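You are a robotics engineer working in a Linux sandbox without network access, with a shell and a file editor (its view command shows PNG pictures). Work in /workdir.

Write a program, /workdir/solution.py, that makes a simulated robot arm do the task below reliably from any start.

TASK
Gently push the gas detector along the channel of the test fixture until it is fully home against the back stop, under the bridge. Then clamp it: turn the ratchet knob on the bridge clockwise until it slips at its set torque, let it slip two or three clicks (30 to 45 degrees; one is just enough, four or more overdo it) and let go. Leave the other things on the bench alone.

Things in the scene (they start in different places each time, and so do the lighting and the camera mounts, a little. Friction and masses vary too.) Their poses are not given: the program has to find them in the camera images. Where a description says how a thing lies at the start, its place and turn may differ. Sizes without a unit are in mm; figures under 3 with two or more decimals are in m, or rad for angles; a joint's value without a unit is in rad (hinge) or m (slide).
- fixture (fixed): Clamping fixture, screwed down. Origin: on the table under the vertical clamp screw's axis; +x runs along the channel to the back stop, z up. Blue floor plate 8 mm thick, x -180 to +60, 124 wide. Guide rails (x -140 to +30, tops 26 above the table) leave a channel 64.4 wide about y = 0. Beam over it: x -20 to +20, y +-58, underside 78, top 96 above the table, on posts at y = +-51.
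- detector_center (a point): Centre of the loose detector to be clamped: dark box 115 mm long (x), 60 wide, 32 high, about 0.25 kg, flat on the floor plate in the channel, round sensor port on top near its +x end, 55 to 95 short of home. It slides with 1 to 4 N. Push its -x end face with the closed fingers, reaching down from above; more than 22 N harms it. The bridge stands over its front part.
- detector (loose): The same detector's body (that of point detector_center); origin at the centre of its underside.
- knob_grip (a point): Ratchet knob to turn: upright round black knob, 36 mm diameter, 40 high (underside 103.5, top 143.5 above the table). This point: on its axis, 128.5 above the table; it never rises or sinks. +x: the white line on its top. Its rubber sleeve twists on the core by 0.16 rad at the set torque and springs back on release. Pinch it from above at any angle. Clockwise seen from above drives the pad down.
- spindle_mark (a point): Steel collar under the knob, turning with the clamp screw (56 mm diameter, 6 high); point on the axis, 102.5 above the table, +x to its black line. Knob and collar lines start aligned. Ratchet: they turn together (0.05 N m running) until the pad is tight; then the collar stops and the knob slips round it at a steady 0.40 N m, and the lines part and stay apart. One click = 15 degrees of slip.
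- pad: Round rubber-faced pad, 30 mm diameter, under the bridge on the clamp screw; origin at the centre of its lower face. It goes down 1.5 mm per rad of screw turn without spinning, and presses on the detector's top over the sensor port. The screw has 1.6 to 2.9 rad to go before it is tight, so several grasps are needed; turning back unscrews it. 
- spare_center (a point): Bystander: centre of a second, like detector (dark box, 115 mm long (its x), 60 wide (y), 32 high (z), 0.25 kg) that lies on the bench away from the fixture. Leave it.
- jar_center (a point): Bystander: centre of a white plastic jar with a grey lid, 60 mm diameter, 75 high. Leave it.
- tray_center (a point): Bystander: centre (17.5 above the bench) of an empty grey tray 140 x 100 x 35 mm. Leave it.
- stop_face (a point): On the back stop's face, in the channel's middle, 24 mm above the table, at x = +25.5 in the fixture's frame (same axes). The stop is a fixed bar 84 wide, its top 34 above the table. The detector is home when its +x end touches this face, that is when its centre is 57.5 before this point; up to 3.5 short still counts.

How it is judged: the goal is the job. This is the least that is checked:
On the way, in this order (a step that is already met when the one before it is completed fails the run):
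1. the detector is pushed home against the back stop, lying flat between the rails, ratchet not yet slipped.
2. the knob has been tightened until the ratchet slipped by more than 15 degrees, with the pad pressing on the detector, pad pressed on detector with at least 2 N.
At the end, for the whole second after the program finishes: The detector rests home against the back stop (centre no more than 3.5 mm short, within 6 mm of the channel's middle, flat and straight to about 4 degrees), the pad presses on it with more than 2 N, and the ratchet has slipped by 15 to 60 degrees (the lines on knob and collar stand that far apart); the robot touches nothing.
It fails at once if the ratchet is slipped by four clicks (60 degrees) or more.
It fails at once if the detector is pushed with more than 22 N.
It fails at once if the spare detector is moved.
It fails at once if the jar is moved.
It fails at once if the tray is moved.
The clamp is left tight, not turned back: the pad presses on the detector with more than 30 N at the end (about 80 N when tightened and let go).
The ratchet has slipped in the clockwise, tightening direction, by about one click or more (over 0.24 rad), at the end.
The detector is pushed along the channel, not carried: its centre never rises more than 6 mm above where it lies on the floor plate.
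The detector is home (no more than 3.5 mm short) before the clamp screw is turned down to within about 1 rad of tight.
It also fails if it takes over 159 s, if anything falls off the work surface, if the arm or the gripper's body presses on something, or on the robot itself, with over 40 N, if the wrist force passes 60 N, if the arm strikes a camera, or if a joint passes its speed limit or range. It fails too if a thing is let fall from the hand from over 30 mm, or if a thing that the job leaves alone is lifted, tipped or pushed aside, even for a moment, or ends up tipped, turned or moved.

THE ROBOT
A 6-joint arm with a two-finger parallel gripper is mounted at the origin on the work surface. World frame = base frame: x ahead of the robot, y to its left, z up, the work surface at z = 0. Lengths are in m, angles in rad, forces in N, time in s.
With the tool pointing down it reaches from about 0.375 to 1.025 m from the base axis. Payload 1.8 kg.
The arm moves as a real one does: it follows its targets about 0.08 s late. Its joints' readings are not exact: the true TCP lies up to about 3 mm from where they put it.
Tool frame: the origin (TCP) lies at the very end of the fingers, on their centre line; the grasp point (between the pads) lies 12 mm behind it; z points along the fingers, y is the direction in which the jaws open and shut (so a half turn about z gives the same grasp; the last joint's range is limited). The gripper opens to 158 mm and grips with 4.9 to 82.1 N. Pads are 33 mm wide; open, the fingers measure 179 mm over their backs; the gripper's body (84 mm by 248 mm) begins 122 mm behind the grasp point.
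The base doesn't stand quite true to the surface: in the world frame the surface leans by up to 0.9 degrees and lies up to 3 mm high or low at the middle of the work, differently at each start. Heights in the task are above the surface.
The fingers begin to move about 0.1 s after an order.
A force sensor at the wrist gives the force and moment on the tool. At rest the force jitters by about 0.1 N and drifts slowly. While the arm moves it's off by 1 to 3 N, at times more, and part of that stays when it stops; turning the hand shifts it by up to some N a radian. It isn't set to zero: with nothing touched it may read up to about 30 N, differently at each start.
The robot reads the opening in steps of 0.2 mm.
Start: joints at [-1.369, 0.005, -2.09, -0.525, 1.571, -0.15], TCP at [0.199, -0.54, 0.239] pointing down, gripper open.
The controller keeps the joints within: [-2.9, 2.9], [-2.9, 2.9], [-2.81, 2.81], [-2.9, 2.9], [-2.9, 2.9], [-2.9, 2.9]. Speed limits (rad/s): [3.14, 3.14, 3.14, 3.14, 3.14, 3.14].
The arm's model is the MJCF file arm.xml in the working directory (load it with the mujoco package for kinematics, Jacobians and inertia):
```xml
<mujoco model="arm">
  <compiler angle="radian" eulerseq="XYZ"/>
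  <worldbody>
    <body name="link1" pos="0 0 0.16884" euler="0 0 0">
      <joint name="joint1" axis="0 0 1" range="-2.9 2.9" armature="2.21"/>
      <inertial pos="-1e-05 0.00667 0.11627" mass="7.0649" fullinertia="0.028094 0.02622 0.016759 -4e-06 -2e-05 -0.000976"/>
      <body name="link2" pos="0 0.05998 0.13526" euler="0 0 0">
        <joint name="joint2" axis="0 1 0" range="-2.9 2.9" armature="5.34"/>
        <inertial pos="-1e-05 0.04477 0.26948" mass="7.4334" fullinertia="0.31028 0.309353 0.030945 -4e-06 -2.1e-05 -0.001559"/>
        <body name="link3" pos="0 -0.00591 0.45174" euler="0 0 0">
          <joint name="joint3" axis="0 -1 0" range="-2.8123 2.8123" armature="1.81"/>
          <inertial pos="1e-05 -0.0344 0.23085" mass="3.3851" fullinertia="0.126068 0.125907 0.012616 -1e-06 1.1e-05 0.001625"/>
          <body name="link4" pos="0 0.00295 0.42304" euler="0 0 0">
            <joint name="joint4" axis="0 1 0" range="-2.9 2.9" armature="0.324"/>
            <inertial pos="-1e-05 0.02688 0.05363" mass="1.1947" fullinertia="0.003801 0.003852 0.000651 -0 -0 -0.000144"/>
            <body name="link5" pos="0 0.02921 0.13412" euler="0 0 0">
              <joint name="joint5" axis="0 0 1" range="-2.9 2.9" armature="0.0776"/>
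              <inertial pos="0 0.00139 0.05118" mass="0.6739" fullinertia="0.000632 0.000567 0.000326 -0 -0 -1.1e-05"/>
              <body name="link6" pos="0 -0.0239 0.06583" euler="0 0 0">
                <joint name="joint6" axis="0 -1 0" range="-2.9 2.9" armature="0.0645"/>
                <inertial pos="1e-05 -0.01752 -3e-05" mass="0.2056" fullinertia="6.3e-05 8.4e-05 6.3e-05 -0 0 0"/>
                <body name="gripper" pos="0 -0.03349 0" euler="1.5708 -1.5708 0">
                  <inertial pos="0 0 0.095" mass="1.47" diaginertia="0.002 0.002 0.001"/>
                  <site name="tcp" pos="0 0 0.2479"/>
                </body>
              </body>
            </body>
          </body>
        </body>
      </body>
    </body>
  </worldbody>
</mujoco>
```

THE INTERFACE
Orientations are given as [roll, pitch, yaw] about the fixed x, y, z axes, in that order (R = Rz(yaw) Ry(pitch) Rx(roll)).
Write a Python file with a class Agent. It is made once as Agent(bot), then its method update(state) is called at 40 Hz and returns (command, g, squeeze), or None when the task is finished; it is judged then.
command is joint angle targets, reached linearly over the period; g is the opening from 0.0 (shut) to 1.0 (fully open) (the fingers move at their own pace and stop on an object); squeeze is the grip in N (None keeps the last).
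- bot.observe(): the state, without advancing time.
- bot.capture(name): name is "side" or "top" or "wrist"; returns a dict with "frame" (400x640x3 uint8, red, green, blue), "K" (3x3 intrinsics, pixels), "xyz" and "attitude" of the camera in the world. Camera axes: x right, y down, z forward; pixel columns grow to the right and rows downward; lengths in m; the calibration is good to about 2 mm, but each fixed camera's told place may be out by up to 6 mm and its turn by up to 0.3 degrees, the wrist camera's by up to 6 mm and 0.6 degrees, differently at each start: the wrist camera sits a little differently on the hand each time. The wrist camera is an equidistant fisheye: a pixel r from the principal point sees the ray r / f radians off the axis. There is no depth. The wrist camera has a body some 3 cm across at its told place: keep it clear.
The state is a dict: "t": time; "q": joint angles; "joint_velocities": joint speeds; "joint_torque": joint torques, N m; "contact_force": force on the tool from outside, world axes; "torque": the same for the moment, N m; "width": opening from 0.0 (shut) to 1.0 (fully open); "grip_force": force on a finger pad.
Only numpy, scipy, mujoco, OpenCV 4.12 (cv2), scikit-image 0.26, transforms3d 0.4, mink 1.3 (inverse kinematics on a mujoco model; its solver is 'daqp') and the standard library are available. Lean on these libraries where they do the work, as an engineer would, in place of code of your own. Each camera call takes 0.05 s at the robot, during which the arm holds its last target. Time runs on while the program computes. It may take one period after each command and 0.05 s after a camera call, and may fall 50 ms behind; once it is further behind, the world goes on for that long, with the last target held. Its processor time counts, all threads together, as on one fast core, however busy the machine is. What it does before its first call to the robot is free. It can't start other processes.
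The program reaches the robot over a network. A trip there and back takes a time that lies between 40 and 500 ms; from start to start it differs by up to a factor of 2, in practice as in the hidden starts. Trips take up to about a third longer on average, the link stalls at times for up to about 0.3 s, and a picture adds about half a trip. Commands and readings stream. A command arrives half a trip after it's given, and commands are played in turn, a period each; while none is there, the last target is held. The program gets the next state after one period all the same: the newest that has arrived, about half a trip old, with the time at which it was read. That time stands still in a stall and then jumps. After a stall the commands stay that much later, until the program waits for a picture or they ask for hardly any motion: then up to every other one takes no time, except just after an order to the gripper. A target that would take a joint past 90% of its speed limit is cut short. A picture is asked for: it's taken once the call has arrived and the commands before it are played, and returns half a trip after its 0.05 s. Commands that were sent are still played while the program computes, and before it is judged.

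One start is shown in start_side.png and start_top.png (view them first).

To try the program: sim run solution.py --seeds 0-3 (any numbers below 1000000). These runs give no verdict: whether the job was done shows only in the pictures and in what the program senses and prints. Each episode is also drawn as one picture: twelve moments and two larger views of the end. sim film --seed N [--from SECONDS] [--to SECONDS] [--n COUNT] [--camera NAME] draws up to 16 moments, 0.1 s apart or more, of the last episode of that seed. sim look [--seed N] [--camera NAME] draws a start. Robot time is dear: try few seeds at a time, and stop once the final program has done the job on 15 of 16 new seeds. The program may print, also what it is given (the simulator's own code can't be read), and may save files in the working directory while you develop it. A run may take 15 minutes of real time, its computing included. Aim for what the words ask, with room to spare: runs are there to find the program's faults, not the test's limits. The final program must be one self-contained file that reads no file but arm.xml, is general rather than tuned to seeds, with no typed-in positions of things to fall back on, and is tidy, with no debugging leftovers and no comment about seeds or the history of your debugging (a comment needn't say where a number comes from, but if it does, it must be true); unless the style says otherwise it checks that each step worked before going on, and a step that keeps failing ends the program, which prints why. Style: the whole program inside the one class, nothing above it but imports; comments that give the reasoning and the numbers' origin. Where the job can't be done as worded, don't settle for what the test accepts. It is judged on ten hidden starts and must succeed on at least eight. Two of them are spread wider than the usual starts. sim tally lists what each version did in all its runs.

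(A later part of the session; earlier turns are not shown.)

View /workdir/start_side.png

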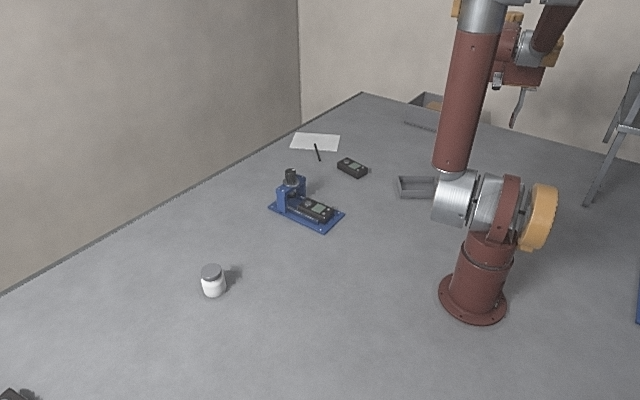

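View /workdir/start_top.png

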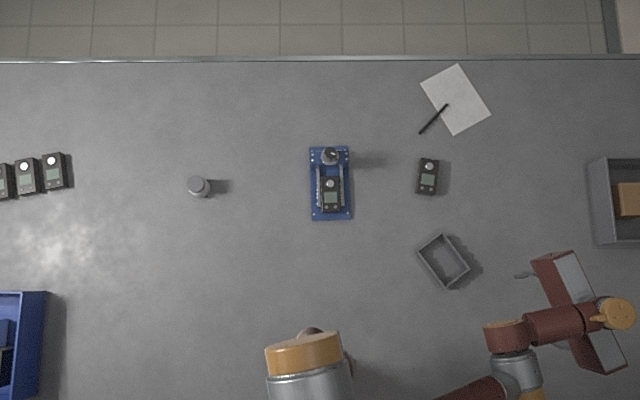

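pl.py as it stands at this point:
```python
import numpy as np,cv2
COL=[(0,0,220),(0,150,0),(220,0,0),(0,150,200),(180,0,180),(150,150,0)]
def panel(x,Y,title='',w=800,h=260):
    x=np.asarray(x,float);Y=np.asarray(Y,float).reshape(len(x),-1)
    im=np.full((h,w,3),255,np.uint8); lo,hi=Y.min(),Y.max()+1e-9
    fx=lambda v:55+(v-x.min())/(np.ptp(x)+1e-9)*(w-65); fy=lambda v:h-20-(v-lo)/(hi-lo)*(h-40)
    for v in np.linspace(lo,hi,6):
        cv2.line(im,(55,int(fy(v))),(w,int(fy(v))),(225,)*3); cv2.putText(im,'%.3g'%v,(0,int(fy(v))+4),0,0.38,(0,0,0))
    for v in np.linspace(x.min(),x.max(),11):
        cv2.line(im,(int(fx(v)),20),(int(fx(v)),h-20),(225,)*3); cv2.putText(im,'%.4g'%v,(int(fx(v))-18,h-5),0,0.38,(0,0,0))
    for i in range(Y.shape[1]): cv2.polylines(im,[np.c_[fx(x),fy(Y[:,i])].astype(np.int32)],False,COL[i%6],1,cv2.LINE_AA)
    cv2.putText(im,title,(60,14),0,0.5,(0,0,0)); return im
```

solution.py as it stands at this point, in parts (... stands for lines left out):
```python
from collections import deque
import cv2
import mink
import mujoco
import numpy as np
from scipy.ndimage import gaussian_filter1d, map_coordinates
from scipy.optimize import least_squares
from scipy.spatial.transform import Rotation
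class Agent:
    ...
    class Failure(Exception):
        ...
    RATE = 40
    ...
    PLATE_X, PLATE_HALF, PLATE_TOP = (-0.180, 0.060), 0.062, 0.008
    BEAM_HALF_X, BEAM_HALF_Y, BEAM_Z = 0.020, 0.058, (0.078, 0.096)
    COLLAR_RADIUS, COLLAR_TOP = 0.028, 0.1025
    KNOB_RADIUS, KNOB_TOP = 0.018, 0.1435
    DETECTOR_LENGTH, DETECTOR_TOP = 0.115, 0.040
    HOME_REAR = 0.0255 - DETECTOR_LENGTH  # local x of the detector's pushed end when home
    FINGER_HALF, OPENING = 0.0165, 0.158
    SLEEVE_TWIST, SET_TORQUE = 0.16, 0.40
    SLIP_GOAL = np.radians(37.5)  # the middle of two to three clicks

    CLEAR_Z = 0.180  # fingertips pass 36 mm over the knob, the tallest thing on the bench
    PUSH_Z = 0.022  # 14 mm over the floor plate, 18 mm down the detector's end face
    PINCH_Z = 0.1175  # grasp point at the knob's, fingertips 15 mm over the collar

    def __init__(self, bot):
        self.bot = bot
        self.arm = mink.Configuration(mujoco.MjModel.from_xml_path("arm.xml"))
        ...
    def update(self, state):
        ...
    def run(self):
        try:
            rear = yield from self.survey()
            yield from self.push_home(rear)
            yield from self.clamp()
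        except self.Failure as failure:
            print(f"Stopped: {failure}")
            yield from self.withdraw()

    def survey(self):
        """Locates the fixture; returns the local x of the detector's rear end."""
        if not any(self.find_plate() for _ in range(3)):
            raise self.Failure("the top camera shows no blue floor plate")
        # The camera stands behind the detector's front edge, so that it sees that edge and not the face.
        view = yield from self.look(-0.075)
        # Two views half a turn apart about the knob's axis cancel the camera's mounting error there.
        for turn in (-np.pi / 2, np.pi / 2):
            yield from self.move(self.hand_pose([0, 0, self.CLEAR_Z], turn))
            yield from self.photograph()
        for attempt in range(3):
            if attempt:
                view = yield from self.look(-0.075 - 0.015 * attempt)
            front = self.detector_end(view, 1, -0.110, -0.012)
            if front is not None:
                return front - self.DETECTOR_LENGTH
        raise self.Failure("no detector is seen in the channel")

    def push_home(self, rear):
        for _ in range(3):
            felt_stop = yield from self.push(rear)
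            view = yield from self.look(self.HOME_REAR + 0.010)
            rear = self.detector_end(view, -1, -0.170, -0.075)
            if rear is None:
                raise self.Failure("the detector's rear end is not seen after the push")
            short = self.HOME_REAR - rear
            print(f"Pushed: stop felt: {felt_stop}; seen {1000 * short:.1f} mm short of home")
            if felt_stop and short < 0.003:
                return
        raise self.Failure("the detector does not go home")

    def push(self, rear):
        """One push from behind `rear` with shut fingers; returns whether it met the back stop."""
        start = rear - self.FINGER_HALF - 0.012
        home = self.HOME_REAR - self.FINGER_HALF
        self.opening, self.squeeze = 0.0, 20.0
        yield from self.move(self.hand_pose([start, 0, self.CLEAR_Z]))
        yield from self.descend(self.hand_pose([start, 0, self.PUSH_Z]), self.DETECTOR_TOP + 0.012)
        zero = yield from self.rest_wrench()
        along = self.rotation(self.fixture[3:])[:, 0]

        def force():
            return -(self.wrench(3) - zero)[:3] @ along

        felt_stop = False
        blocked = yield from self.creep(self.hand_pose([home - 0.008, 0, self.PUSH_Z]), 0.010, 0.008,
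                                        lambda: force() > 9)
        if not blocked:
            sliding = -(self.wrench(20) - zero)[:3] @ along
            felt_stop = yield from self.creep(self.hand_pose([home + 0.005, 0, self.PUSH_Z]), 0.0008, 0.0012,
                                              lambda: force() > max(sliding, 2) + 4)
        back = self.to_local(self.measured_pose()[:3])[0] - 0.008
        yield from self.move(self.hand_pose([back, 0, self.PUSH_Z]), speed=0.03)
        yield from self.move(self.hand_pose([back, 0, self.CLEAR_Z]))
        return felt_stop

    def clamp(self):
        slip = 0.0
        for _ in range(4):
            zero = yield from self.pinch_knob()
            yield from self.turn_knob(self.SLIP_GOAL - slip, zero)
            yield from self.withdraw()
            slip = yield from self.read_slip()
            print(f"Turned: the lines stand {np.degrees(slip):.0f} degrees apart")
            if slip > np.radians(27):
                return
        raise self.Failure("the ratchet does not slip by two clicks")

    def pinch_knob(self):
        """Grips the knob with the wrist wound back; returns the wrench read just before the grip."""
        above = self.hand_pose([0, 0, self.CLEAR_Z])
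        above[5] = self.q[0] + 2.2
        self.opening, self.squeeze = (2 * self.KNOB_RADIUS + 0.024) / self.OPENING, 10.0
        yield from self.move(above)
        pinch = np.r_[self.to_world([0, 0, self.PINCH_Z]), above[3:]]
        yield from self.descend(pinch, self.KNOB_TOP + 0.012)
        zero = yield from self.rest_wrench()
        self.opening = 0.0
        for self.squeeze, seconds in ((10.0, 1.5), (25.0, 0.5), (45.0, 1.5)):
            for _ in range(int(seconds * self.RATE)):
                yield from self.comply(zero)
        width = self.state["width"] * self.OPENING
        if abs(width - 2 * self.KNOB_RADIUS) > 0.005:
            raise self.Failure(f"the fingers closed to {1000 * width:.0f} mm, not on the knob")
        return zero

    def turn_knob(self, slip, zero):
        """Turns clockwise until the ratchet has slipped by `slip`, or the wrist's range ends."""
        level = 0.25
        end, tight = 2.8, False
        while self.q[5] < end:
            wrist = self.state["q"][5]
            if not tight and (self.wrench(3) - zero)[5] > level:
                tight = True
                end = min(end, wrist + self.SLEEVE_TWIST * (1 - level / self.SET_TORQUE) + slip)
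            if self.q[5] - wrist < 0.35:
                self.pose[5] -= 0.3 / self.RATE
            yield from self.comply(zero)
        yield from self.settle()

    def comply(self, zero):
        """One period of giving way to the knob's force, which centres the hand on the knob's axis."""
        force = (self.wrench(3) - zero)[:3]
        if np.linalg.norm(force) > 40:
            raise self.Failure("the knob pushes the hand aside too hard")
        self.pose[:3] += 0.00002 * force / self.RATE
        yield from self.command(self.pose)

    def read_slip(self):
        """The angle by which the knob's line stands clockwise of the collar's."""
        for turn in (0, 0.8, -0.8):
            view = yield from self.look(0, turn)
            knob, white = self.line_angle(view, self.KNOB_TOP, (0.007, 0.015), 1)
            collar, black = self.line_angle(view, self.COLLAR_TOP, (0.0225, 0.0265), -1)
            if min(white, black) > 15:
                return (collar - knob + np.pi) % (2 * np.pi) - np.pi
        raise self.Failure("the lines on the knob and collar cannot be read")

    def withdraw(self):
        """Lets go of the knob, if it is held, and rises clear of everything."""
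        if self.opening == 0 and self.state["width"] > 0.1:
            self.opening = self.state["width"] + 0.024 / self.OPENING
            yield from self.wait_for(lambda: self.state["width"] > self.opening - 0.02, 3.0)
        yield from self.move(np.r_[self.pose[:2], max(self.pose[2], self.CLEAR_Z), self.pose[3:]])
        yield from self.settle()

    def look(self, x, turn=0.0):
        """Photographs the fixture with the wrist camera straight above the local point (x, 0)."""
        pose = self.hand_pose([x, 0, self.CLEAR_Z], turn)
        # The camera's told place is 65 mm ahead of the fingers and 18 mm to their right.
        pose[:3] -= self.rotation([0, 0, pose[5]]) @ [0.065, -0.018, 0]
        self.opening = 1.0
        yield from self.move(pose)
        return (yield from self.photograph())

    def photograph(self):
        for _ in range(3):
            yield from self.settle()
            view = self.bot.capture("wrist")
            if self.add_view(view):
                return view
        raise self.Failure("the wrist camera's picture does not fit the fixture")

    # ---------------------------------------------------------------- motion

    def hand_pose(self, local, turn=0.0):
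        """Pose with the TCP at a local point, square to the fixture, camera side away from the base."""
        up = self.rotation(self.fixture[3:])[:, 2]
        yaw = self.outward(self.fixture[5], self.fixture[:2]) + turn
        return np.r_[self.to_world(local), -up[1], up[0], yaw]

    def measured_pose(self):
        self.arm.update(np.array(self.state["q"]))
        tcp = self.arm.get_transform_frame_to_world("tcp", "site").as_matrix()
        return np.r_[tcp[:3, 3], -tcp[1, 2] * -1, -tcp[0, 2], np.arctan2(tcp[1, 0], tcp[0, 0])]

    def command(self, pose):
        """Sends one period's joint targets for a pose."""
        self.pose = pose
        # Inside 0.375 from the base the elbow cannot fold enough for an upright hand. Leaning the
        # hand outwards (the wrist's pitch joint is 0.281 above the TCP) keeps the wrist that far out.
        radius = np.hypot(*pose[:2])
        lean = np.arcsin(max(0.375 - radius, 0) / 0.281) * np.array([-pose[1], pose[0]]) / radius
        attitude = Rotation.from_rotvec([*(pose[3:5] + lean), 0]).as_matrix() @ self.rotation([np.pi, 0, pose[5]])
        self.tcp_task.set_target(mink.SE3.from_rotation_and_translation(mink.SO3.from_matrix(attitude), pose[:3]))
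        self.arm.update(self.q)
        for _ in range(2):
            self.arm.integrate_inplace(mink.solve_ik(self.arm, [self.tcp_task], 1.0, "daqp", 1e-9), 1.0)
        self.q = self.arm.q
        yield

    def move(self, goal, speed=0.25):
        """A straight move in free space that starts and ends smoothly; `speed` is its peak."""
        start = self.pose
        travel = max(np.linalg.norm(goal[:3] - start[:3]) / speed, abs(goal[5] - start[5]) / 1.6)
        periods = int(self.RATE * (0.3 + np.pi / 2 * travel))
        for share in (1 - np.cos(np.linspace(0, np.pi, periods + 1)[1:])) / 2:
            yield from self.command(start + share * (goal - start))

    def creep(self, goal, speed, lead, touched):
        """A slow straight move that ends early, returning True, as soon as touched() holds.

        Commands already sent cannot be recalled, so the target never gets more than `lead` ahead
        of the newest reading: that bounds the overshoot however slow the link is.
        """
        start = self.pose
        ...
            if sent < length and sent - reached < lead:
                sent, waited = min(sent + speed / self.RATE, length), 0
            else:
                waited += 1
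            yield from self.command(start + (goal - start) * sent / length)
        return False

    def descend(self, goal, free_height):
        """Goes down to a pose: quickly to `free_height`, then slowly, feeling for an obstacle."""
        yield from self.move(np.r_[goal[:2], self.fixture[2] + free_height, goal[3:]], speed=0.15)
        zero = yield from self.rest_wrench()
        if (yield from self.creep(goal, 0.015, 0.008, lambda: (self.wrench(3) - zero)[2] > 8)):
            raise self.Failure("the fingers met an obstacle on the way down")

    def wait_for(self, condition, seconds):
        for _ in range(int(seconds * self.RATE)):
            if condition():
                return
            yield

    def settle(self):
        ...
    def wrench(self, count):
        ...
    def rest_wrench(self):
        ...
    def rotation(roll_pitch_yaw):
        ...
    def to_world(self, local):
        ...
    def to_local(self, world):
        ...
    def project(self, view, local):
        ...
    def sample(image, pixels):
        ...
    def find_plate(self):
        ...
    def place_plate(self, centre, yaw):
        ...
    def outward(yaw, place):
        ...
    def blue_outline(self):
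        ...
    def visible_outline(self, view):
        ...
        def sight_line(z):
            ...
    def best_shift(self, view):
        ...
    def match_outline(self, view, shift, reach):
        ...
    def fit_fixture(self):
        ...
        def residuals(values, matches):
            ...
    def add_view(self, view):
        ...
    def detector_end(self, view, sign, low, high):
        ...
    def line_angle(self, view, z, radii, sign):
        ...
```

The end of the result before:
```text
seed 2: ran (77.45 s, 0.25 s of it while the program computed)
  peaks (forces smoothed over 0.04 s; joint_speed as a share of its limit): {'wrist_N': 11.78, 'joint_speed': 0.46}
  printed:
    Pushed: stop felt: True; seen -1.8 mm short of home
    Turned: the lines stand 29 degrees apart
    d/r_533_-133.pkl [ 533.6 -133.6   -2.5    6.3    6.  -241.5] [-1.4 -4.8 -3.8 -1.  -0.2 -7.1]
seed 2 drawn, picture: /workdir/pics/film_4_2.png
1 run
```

```bash
cd /workdir; cat > an.py <<'E'
import numpy as np,pickle,cv2,sys
from pl import panel
from scipy.spatial.transform import Rotation as Ro
import mujoco
m=mujoco.MjModel.from_xml_path('arm.xml'); d=mujoco.MjData(m)
def fk(q): d.qpos[:]=q; mujoco.mj_kinematics(m,d); return d.site_xpos[0].copy()
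def load(f):
    log,sh=pickle.load(open(f,'rb'))
    D={k:np.array([l[k] for l in log]) for k in log[0]}
    R=Ro.from_euler('xyz',D['fix'][:,3:]).inv()
    D['loc']=R.apply(np.array([fk(q) for q in D['q']])-D['fix'][:,:3])*1000
    D['cloc']=R.apply(D['pose'][:,:3]-D['fix'][:,:3])*1000
    D['F']=R.apply(D['contact_force']); return D,sh
def sel(D,k): return np.array([k in p for p in D['ph']])
if __name__=='__main__':
    D,sh=load(sys.argv[1]); t=D['t']
    last=''
    for i,p in enumerate(D['ph']):
        p='/'.join(p.split('/')[1:4]).replace('/command','')
        if p!=last: print('%.1f'%t[i],p,end=' | '); last=p
    i=np.where(sel(D,'push/creep'))[0]; a=np.arange(i[0],i[-1]+60); F=D['F']-D['F'][i[0]-10:i[0]].mean(0)
    b=np.arange(i[-1]-200,i[-1]+50)
    L=[panel(t[a],F[a],'push F'),panel(D['loc'][a,0],F[a],'F vs x'),panel(t[b],F[b],'F end'),panel(t[b],np.c_[D['loc'][b,0],D['cloc'][b,0]].clip(-110),'x end')]
    i=np.where(sel(D,'comply'))[0]; a=np.arange(i[0],i[-1]+60); F=D['F']-D['F'][i[0]-10:i[0]].mean(0); T=D['torque']-D['torque'][i[0]-10:i[0]].mean(0)
    Rr=[panel(t[a],F[a],'knob F'),panel(D['q'][a,5],T[a,2],'Tz vs q6'),panel(t[a[:-60]],D['cloc'][a[:-60]]-[0,0,117.5],'xyz'),panel(t[a],np.c_[D['grip_force'][a],D['width'][a]*158],'grip')]
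    cv2.imwrite('m.png',np.hstack([np.vstack(L),np.vstack(Rr)]))
    cv2.imwrite('m2.png',np.hstack([cv2.resize(s['frame'][40:280,240:400,::-1],None,fx=4,fy=4,interpolation=cv2.INTER_CUBIC) for s in sh[4:]]))
E
python an.py d/r_533_-133.pkl
```

View /workdir/m.png

View /workdir/m2.png

View /workdir/pics/film_4_2.png

```text
0.0 survey/look/move | 4.0 survey/look/photograph | 4.8 survey/move | 7.5 survey/photograph/settle | 9.0 survey/move | 13.2 survey/photograph/settle | 14.3 push_home/push/move | 16.9 push_home/push/descend | 23.2 push_home/push/rest_wrench | 23.9 push_home/push/creep | 44.0 push_home/push/move | 46.0 push_home/look/move | 46.6 push_home/look/photograph | 47.5 clamp/pinch_knob/move | 50.5 clamp/pinch_knob/descend | 55.7 clamp/pinch_knob/rest_wrench | 56.3 clamp/pinch_knob/comply | 59.8 clamp/turn_knob/comply | 69.0 clamp/turn_knob/settle | 69.9 clamp/withdraw/wait_for | 70.7 clamp/withdraw/move | 71.4 clamp/withdraw/settle | 72.3 clamp/read_slip/look | 75.0  |
```

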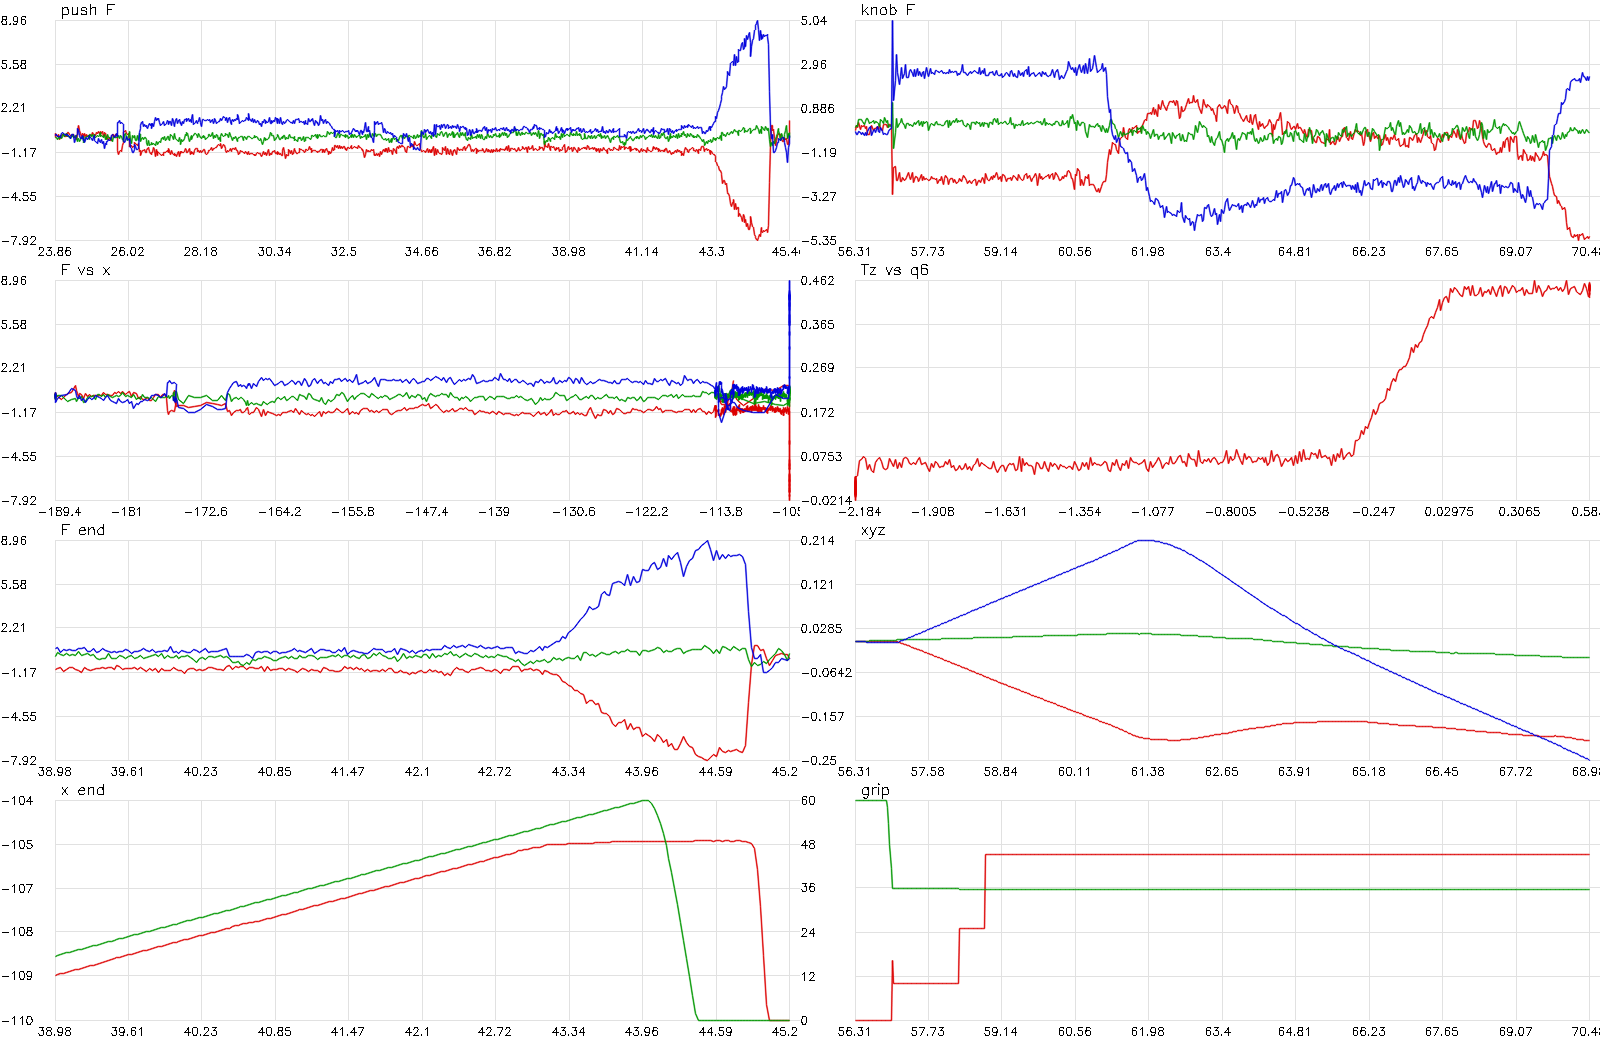

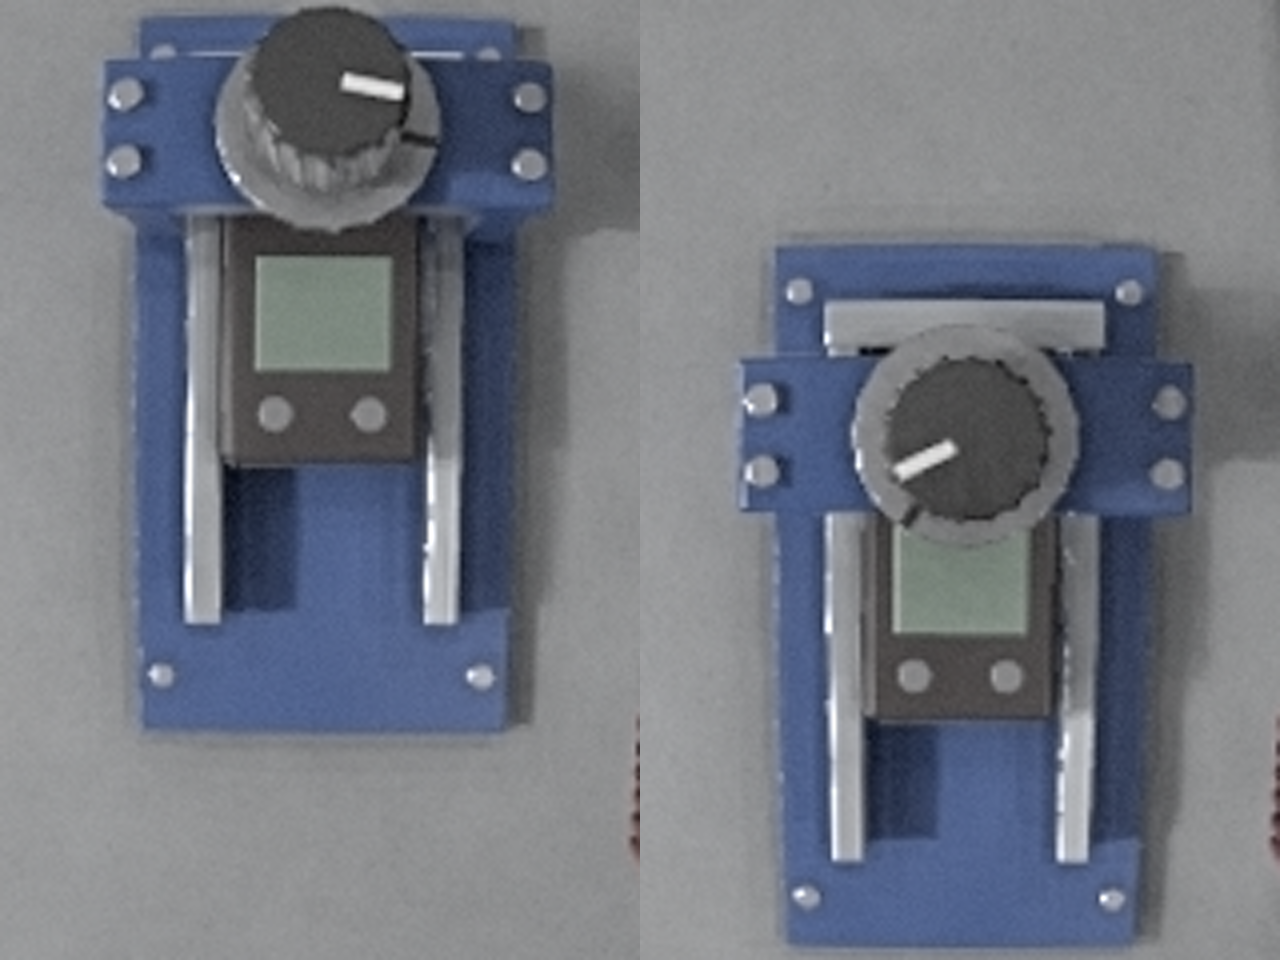

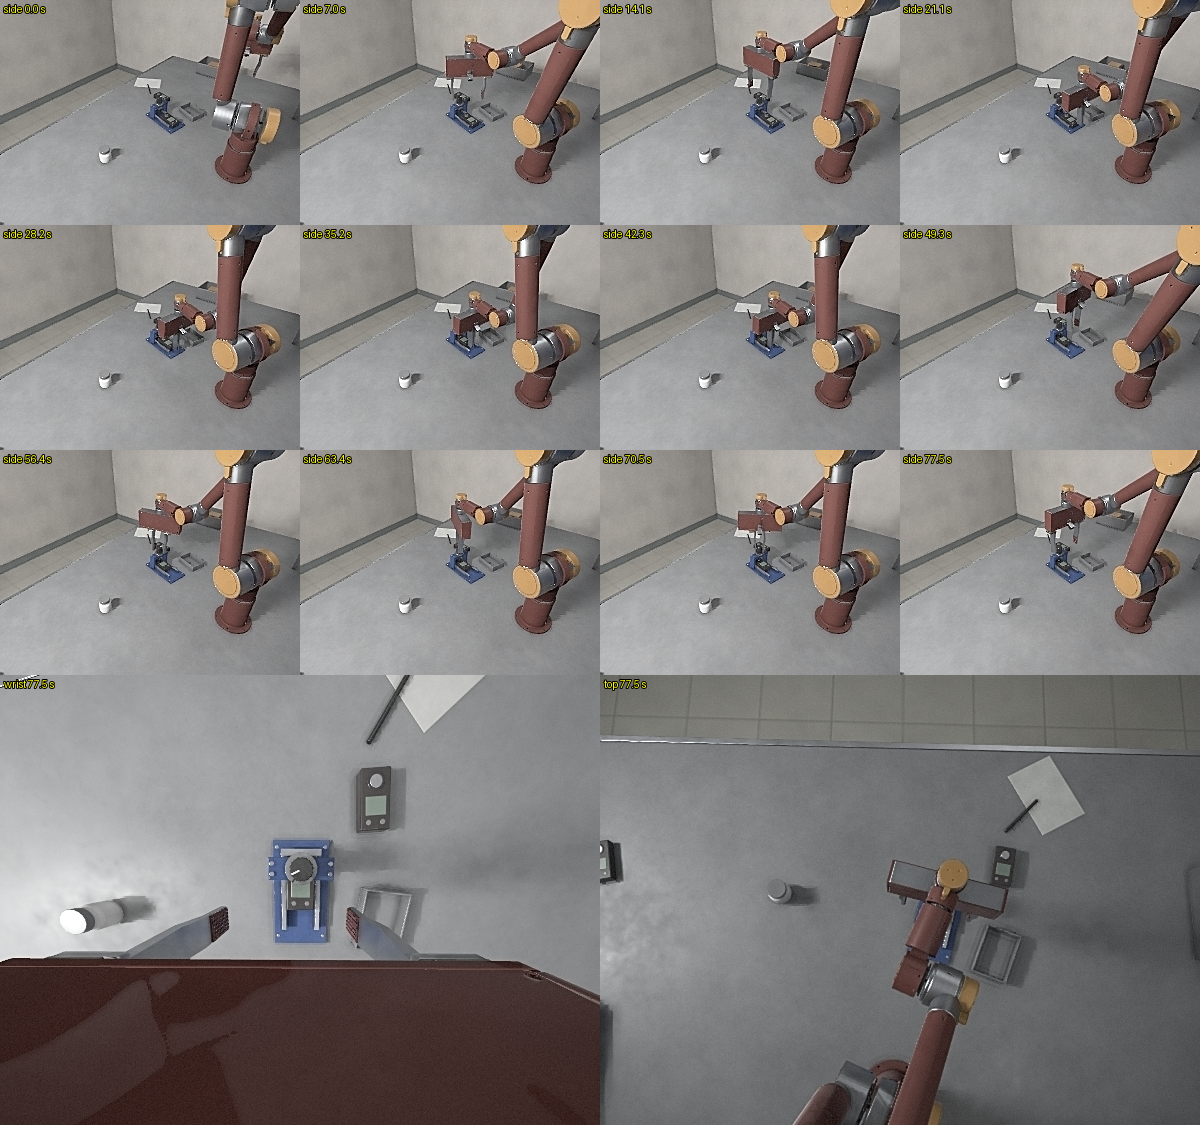

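```bash
cd /workdir; python - <<'E'
s=open('solution.py').read()
a=s.index('    def survey(self):'); b=s.index('    def photograph(self):')
s=s[:a]+'''    def survey(self):
        """Locates the fixture; returns the local x of the detector's rear end."""
        if not any(self.find_plate() for _ in range(3)):
            raise self.Failure("the top camera shows no blue floor plate")
        # The camera stands behind the detector's front edge, so that it sees that edge and not the face.
        view = yield from self.look(-0.075)
        # Two views half a turn apart about the knob's axis cancel the camera's mounting error there.
        for wrist in (np.pi / 2, -np.pi / 2):
            yield from self.move(self.hand_pose([0, 0, self.CLEAR_Z], wrist))
            yield from self.photograph()
        for attempt in range(3):
            if attempt:
                view = yield from self.look(-0.075 - 0.015 * attempt)
            # The front end starts between -69.5 and -29.5 mm; the search is wider than that.
            front = self.detector_end(view, 1, -0.110, -0.012)
            if front is not None:
                return front - self.DETECTOR_LENGTH
        raise self.Failure("no detector is seen in the channel")

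    def push_home(self, rear):
        """Pushes until the back stop has been felt and a picture confirms that the detector is home."""
        for _ in range(3):
            felt_stop = yield from self.push(rear)
            for eye in (0.005, 0.020, 0.035):
                view = yield from self.look(self.HOME_REAR + eye)
                rear = self.detector_end(view, -1, -0.175, -0.075)
                if rear is not None:
                    break
            else:
                raise self.Failure("the detector's rear end is not seen in the channel after the push")
            short = self.HOME_REAR - rear
            print(f"Pushed: back stop {'felt' if felt_stop else 'not felt'}, seen {1000 * short:.1f} mm short")
            if felt_stop and short < 0.0025:  # the 3.5 mm allowed, less about a pixel
                return
        raise self.Failure("the detector does not go home")

    def push(self, rear):
        """One push from behind `rear` with shut fingers; returns whether it met the back stop."""
        def in_channel(x):
            return self.hand_pose([x, 0, self.PUSH_Z])

        def resistance(count):
            return (zero - self.wrench(count))[:3] @ self.rotation(self.fixture[3:])[:, 0]

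        start = rear - self.FINGER_HALF - self.CLEARANCE
        home = self.HOME_REAR - self.FINGER_HALF
        self.opening, self.squeeze = 0.0, 20.0
        yield from self.move(self.hand_pose([start, 0, self.CLEAR_Z]))
        felt_stop = False
        if (yield from self.descend(in_channel(start), self.DETECTOR_TOP)):
            zero = yield from self.rest_wrench()
            # Sliding takes up to 4 N and the moving sensor errs by up to 3 N: 9 N means a jam.
            if not (yield from self.creep(in_channel(home - 0.006), 0.008, 0.006, lambda: resistance(3) > 9)):
                # Against the stop the force was measured to rise by about 8 N per mm of target. At
                # 0.7 mm/s even a second's delay adds under 6 N, which keeps it well below 22 N.
                limit = max(resistance(20), 1.0) + 3.5
                felt_stop = yield from self.creep(in_channel(home + 0.005), 0.0007, 0.0012,
                                                  lambda: resistance(4) > limit)
            # Backing off first keeps the rising fingers from dragging the detector's end up.
            back = self.to_local(self.measured_pose()[:3])[0] - 0.008
            yield from self.move(in_channel(back), speed=0.03)
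        yield from self.rise()
        return felt_stop

    def clamp(self):
        """Grasps and turns until the lines on knob and collar stand two to three clicks apart."""
        slip = 0.0
        for _ in range(4):
            zero = yield from self.pinch_knob()
            if zero is not None:
                yield from self.turn_knob(self.SLIP_GOAL - slip, zero)
            yield from self.let_go()
            slip = yield from self.read_slip()
            print(f"Turned: the lines stand {np.degrees(slip):.0f} degrees apart")
            if slip >= 4 * self.CLICK:
                raise self.Failure("the ratchet has slipped too far, which cannot be undone")
            if slip >= 2 * self.CLICK:
                return
        raise self.Failure("the ratchet has not slipped by two clicks after four grasps")

    def pinch_knob(self):
        """Grips the knob; returns the wrench read just before, or None if the grasp missed."""
        self.opening, self.squeeze = 2 * (self.KNOB_RADIUS + self.CLEARANCE) / self.OPENING, 10.0
        yield from self.move(self.hand_pose([0, 0, self.CLEAR_Z], self.WRIST_SWEEP[0]))
        if not (yield from self.descend(self.hand_pose([0, 0, self.PINCH_Z], self.WRIST_SWEEP[0]), self.KNOB_TOP)):
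            return None
        zero = yield from self.rest_wrench()
        # The grip grows in stages while the hand centres itself. The set torque needs 11 N of
        # friction on each pad (0.40 N m over 36 mm), which 45 N gives down to a coefficient of 0.25.
        self.opening = 0.0
        for squeeze, seconds in ((10.0, 1.5), (25.0, 0.5), (45.0, 1.5)):
            self.squeeze = squeeze
            for _ in range(int(seconds * self.RATE)):
                yield from self.comply(zero)
        on_knob = abs(self.state["width"] * self.OPENING - 2 * self.KNOB_RADIUS) < 0.005
        return zero if on_knob else None

    def turn_knob(self, slip, zero):
        """Turns clockwise until the ratchet has slipped by `slip`, or the wrist's sweep ends.

        The torque stays at 0.05 N m while the screw runs, climbs while the pad and the sleeve
        load up, and is level again, at 0.40 N m, from where the slip begins. Its readings are
        paired with the wrist angles read with them, so the link's delay does not enter.
        """
        angles, torques = [], []

        def turn_to(end, stop=lambda: False):
            while self.q[5] < min(end, self.WRIST_SWEEP[1]) and not stop():
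                # 0.3 rad/s, and never so far ahead of the readings that the slip could be overdone.
                yield from period(0.3 if self.q[5] - self.state["q"][5] < 0.25 else 0.0)

        def period(speed):
            self.pose[5] -= speed / self.RATE
            yield from self.comply(zero)
            angles.append(self.state["q"][5])
            torques.append(self.wrench(3)[5])

        def climbing():
            # The sensor's zero wanders as the hand turns, so the torque is compared with that of
            # 0.4 rad earlier; the whole climb was measured to take about 0.35 rad.
            earlier = np.argmax(np.array(angles) > angles[-1] - 0.4)
            return torques[-1] - torques[earlier] > self.SET_TORQUE / 2

        yield from period(0.0)
        yield from turn_to(np.inf, climbing)
        if climbing():
            # The slip begins later than this, so turning `slip` further cannot be too much.
            first = len(angles) - 1
            yield from turn_to(angles[first] + slip)
            for _ in range(self.RATE):
                yield from period(0.0)
            # The climb is about 1 N m per rad: 0.03 N m below the level is 0.03 rad before the slip.
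            level = np.median(torques[first:])
            onset = angles[first + np.argmax(np.array(torques[first:]) > level - 0.03)] + 0.03
            yield from turn_to(onset + slip)
        yield from self.settle()

    def comply(self, zero):
        """One period of giving way to the knob's force, which centres the hand on the knob's axis."""
        force = (self.wrench(3) - zero)[:3]
        if np.linalg.norm(force) > 40:
            raise self.Failure("the knob pushes the hand aside too hard")
        # 0.04 mm/s per N against 8 N/mm settles in about 3 s, slow enough for a second's delay.
        self.pose[:3] += 0.00004 * force / self.RATE
        yield from self.command(self.pose)

    def let_go(self):
        if self.opening == 0 and self.state["width"] > 0.1:
            self.opening = min(self.state["width"] + 2 * self.CLEARANCE / self.OPENING, 1.0)
            yield from self.wait_for(lambda: self.state["width"] > self.opening - 0.02, 3.0)
        yield from self.rise()

    def read_slip(self):
        """The angle by which the knob's line stands clockwise of the collar's.

        Two pictures must agree, because a misreading would have the knob turned too far.
        """
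        readings = []
        for wrist in (0.5, -0.3, -1.1, 1.3):
            view = yield from self.look(0, wrist)
            knob, white = self.line_angle(view, self.KNOB_TOP, (0.007, 0.015), 1)
            # From straight above, the knob hides the collar out to a radius of about 21 mm.
            collar, black = self.line_angle(view, self.COLLAR_TOP, (0.0225, 0.0265), -1)
            if min(white, black) > 12:  # grey levels; the lines were seen to reach 35 and more
                slip = (collar - knob + np.pi) % (2 * np.pi) - np.pi
                for earlier in readings:
                    if abs(slip - earlier) < self.CLICK / 2 and slip > -self.CLICK / 2:
                        return (slip + earlier) / 2
                readings.append(slip)
        raise self.Failure("the lines on the knob and collar cannot be read")

    def look(self, x, wrist=None):
        """Photographs the fixture with the wrist camera straight above the local point (x, 0)."""
        pose = self.hand_pose([x, 0, self.CLEAR_Z], wrist)
        # The camera's told place is 65 mm ahead of the fingers and 18 mm to their right.
        pose[:3] -= self.rotation([0, 0, pose[5]]) @ [0.065, -0.018, 0]
        self.opening = 1.0
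        yield from self.move(pose)
        return (yield from self.photograph())

'''+s[b:]
def rep(a,b):
    global s
    assert s.count(a)==1,a
    s=s.replace(a,b)
rep('''            yield from self.withdraw()
''','''            yield from self.let_go()
''')
rep('''    SLEEVE_TWIST, SET_TORQUE = 0.16, 0.40
    SLIP_GOAL = np.radians(37.5)  # the middle of two to three clicks

''','''    SET_TORQUE, CLICK = 0.40, np.radians(15)

    SLIP_GOAL = 2.5 * CLICK
    # The last joint's travel in one grasp, inside its +-2.9. It covers 2.9 rad of screw, the
    # sleeve's twist and the slip, so a further grasp is needed only if that falls short.
    WRIST_SWEEP = (-2.1, 2.7)
    CLEARANCE = 0.012  # kept between the fingers and a thing until they are meant to touch it
''')
rep('''    def hand_pose(self, local, turn=0.0):
        """Pose with the TCP at a local point, square to the fixture, camera side away from the base."""
        up = self.rotation(self.fixture[3:])[:, 2]
        yaw = self.outward(self.fixture[5], self.fixture[:2]) + turn
''','''    def hand_pose(self, local, wrist=None):
        """Pose with the TCP at a local point and the hand upright on the fixture. The pads lie along
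        the channel, unless `wrist` gives the last joint's approximate angle (positive is clockwise)."""
        up = self.rotation(self.fixture[3:])[:, 2]
        if wrist is None:
            yaw = self.outward(self.fixture[5], self.fixture[:2])
        else:
            yaw = np.arctan2(self.fixture[1], self.fixture[0]) - wrist
''')
rep("-tcp[1, 2] * -1","tcp[1, 2]")
a=s.index('    def descend('); b=s.index('    def wait_for(')
s=s[:a]+'''    def descend(self, goal, top):
        """Goes down to a pose, slowly from just above the height `top`; False if it meets an obstacle."""
        yield from self.move(np.r_[goal[:2], self.fixture[2] + top + self.CLEARANCE, goal[3:]], speed=0.15)
        zero = yield from self.rest_wrench()
        # 8 N is well clear of the moving sensor's error of up to 3 N.
        return not (yield from self.creep(goal, 0.010, 0.005, lambda: (self.wrench(3) - zero)[2] > 8))

    def rise(self):
        yield from self.move(np.r_[self.pose[:2], max(self.pose[2], self.CLEAR_Z), self.pose[3:]], speed=0.15)

'''+s[b:]
open('solution.py','w').write(s)
E
cat > sm.py <<'E'
import sys,numpy as np,cv2
from an import *
np.set_printoptions(precision=1,suppress=True,linewidth=170)
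P=[];I=[]
for f in sys.argv[1:]:
    D,sh=load(f); t=D['t']
    i=np.where(sel(D,'push/creep'))[0]; a=np.arange(i[0],i[-1]+60); F=D['F']-D['F'][i[0]-10:i[0]].mean(0)
    mid=i[(D['loc'][i,0]>-135)&(D['loc'][i,0]<-115)]
    k=np.where(sel(D,'comply'))[0]; G=D['F']-D['F'][k[0]-10:k[0]].mean(0); T=D['torque'][:,2]-D['torque'][k[0]-10:k[0],2].mean()
    dn=np.where(sel(D,'descend/creep'))[0]
    print(f,'r %.0f'%(1000*np.hypot(*D['fix'][-1,:2])),'start %.0f'%D['loc'][i[0],0],'slide %.1f'%-F[mid,0].mean(),'xstop %.1f'%D['loc'][a,0].max(),'Fx %.1f |F| %.1f'%(-F[a,0].min(),np.linalg.norm(F[a],axis=1).max()),'knobF %.1f'%np.linalg.norm(G[k],axis=1).max(),'shift',D['cloc'][k[-1]]-[0,0,117.5],'turn %.2f'%np.ptp(D['q'][k,5]),'q3 %.2f'%D['q'][:,2].min(),'shots',len(sh))
    P.append(np.hstack([panel(t[a],F[a],f,520,200),panel(D['q'][k,5],T[k],'Tz',520,200),panel(t[k],G[k],'knobF',420,200),cv2.resize(sh[-1]['frame'][90:230,250:390,::-1],(200,200),interpolation=cv2.INTER_CUBIC)]))
cv2.imwrite('m.png',np.vstack(P))
E
rm d/r_*; cat solution.py wrap.txt > dev.py; sim run dev.py --seeds 3-6; python sm.py $(ls -tr d/r_*)
```

View /workdir/m.png

```text
seed 3: ran (81.7 s, 0.51 s of it while the program computed)
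  peaks (forces smoothed over 0.04 s; joint_speed as a share of its limit): {'wrist_N': 8.88, 'joint_speed': 0.46}
  printed:
    Pushed: back stop felt, seen -2.0 mm short
    Turned: the lines stand 35 degrees apart
    d/r_611_14.pkl [ 6.119e+02  1.480e+01 -6.000e-01  3.100e+00 -7.400e+00  5.330e+01] [ 0.  -0.7 -0.6  1.4  3.7 -1.9]
seed 4: ran (83.88 s, 0.38 s of it while the program computed)
  peaks (forces smoothed over 0.04 s; joint_speed as a share of its limit): {'wrist_N': 9.58, 'joint_speed': 0.47}
  printed:
    Pushed: back stop felt, seen -2.3 mm short
    Turned: the lines stand 36 degrees apart
    d/r_660_4.pkl [ 660.     4.5   -2.2   -6.1   12.5 -246.1] [ 0.3  1.1 -2.8  1.3  1.2  2. ]
seed 5: ran (90.55 s, 0.23 s of it while the program computed)
  peaks (forces smoothed over 0.04 s; joint_speed as a share of its limit): {'wrist_N': 16.33, 'joint_speed': 0.47}
  printed:
    Pushed: back stop felt, seen 0.2 mm short
    Turned: the lines stand 37 degrees apart
    d/r_583_21.pkl [ 583.5   21.3   -2.2   11.     6.  -124.4] [-1.6  3.8 -1.8 -0.9  1.5 -7.5]
seed 6: ran (85.35 s, 0.35 s of it while the program computed)
  peaks (forces smoothed over 0.04 s; joint_speed as a share of its limit): {'wrist_N': 10.21, 'joint_speed': 0.46}
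  printed:
    Pushed: back stop felt, seen -1.3 mm short
    Turned: the lines stand 37 degrees apart
    d/r_651_-123.pkl [ 6.514e+02 -1.235e+02  1.500e+00  2.000e-01  1.610e+01 -7.020e+01] [-1.9 -1.5  0.8  2.1  3.1 -0.1]
seed 3 drawn, picture: /workdir/pics/film_8_3.png
seed 4 drawn, picture: /workdir/pics/film_8_4.png
seed 5 drawn, picture: /workdir/pics/film_8_5.png
seed 6 drawn, picture: /workdir/pics/film_8_6.png
4 run
d/r_611_14.pkl r 612 start -212 slide 1.1 xstop -105.5 Fx 6.9 |F| 9.4 knobF 7.6 shift [-1.4 -0.2  0.3] turn 2.17 q3 -2.71 shots 7
d/r_660_4.pkl r 660 start -188 slide 0.9 xstop -105.4 Fx 7.7 |F| 10.5 knobF 6.9 shift [-0.  -0.5 -0.1] turn 2.17 q3 -2.50 shots 7
d/r_651_-123.pkl r 663 start -173 slide 0.9 xstop -105.5 Fx 7.4 |F| 10.5 knobF 6.9 shift [-1.5 -0.9 -0.1] turn 3.25 q3 -2.46 shots 7
d/r_583_21.pkl r 584 start -211 slide 1.1 xstop -105.4 Fx 7.2 |F| 9.9 knobF 15.3 shift [ 0.1 -0.  -0.9] turn 3.16 q3 -2.75 shots 7
```

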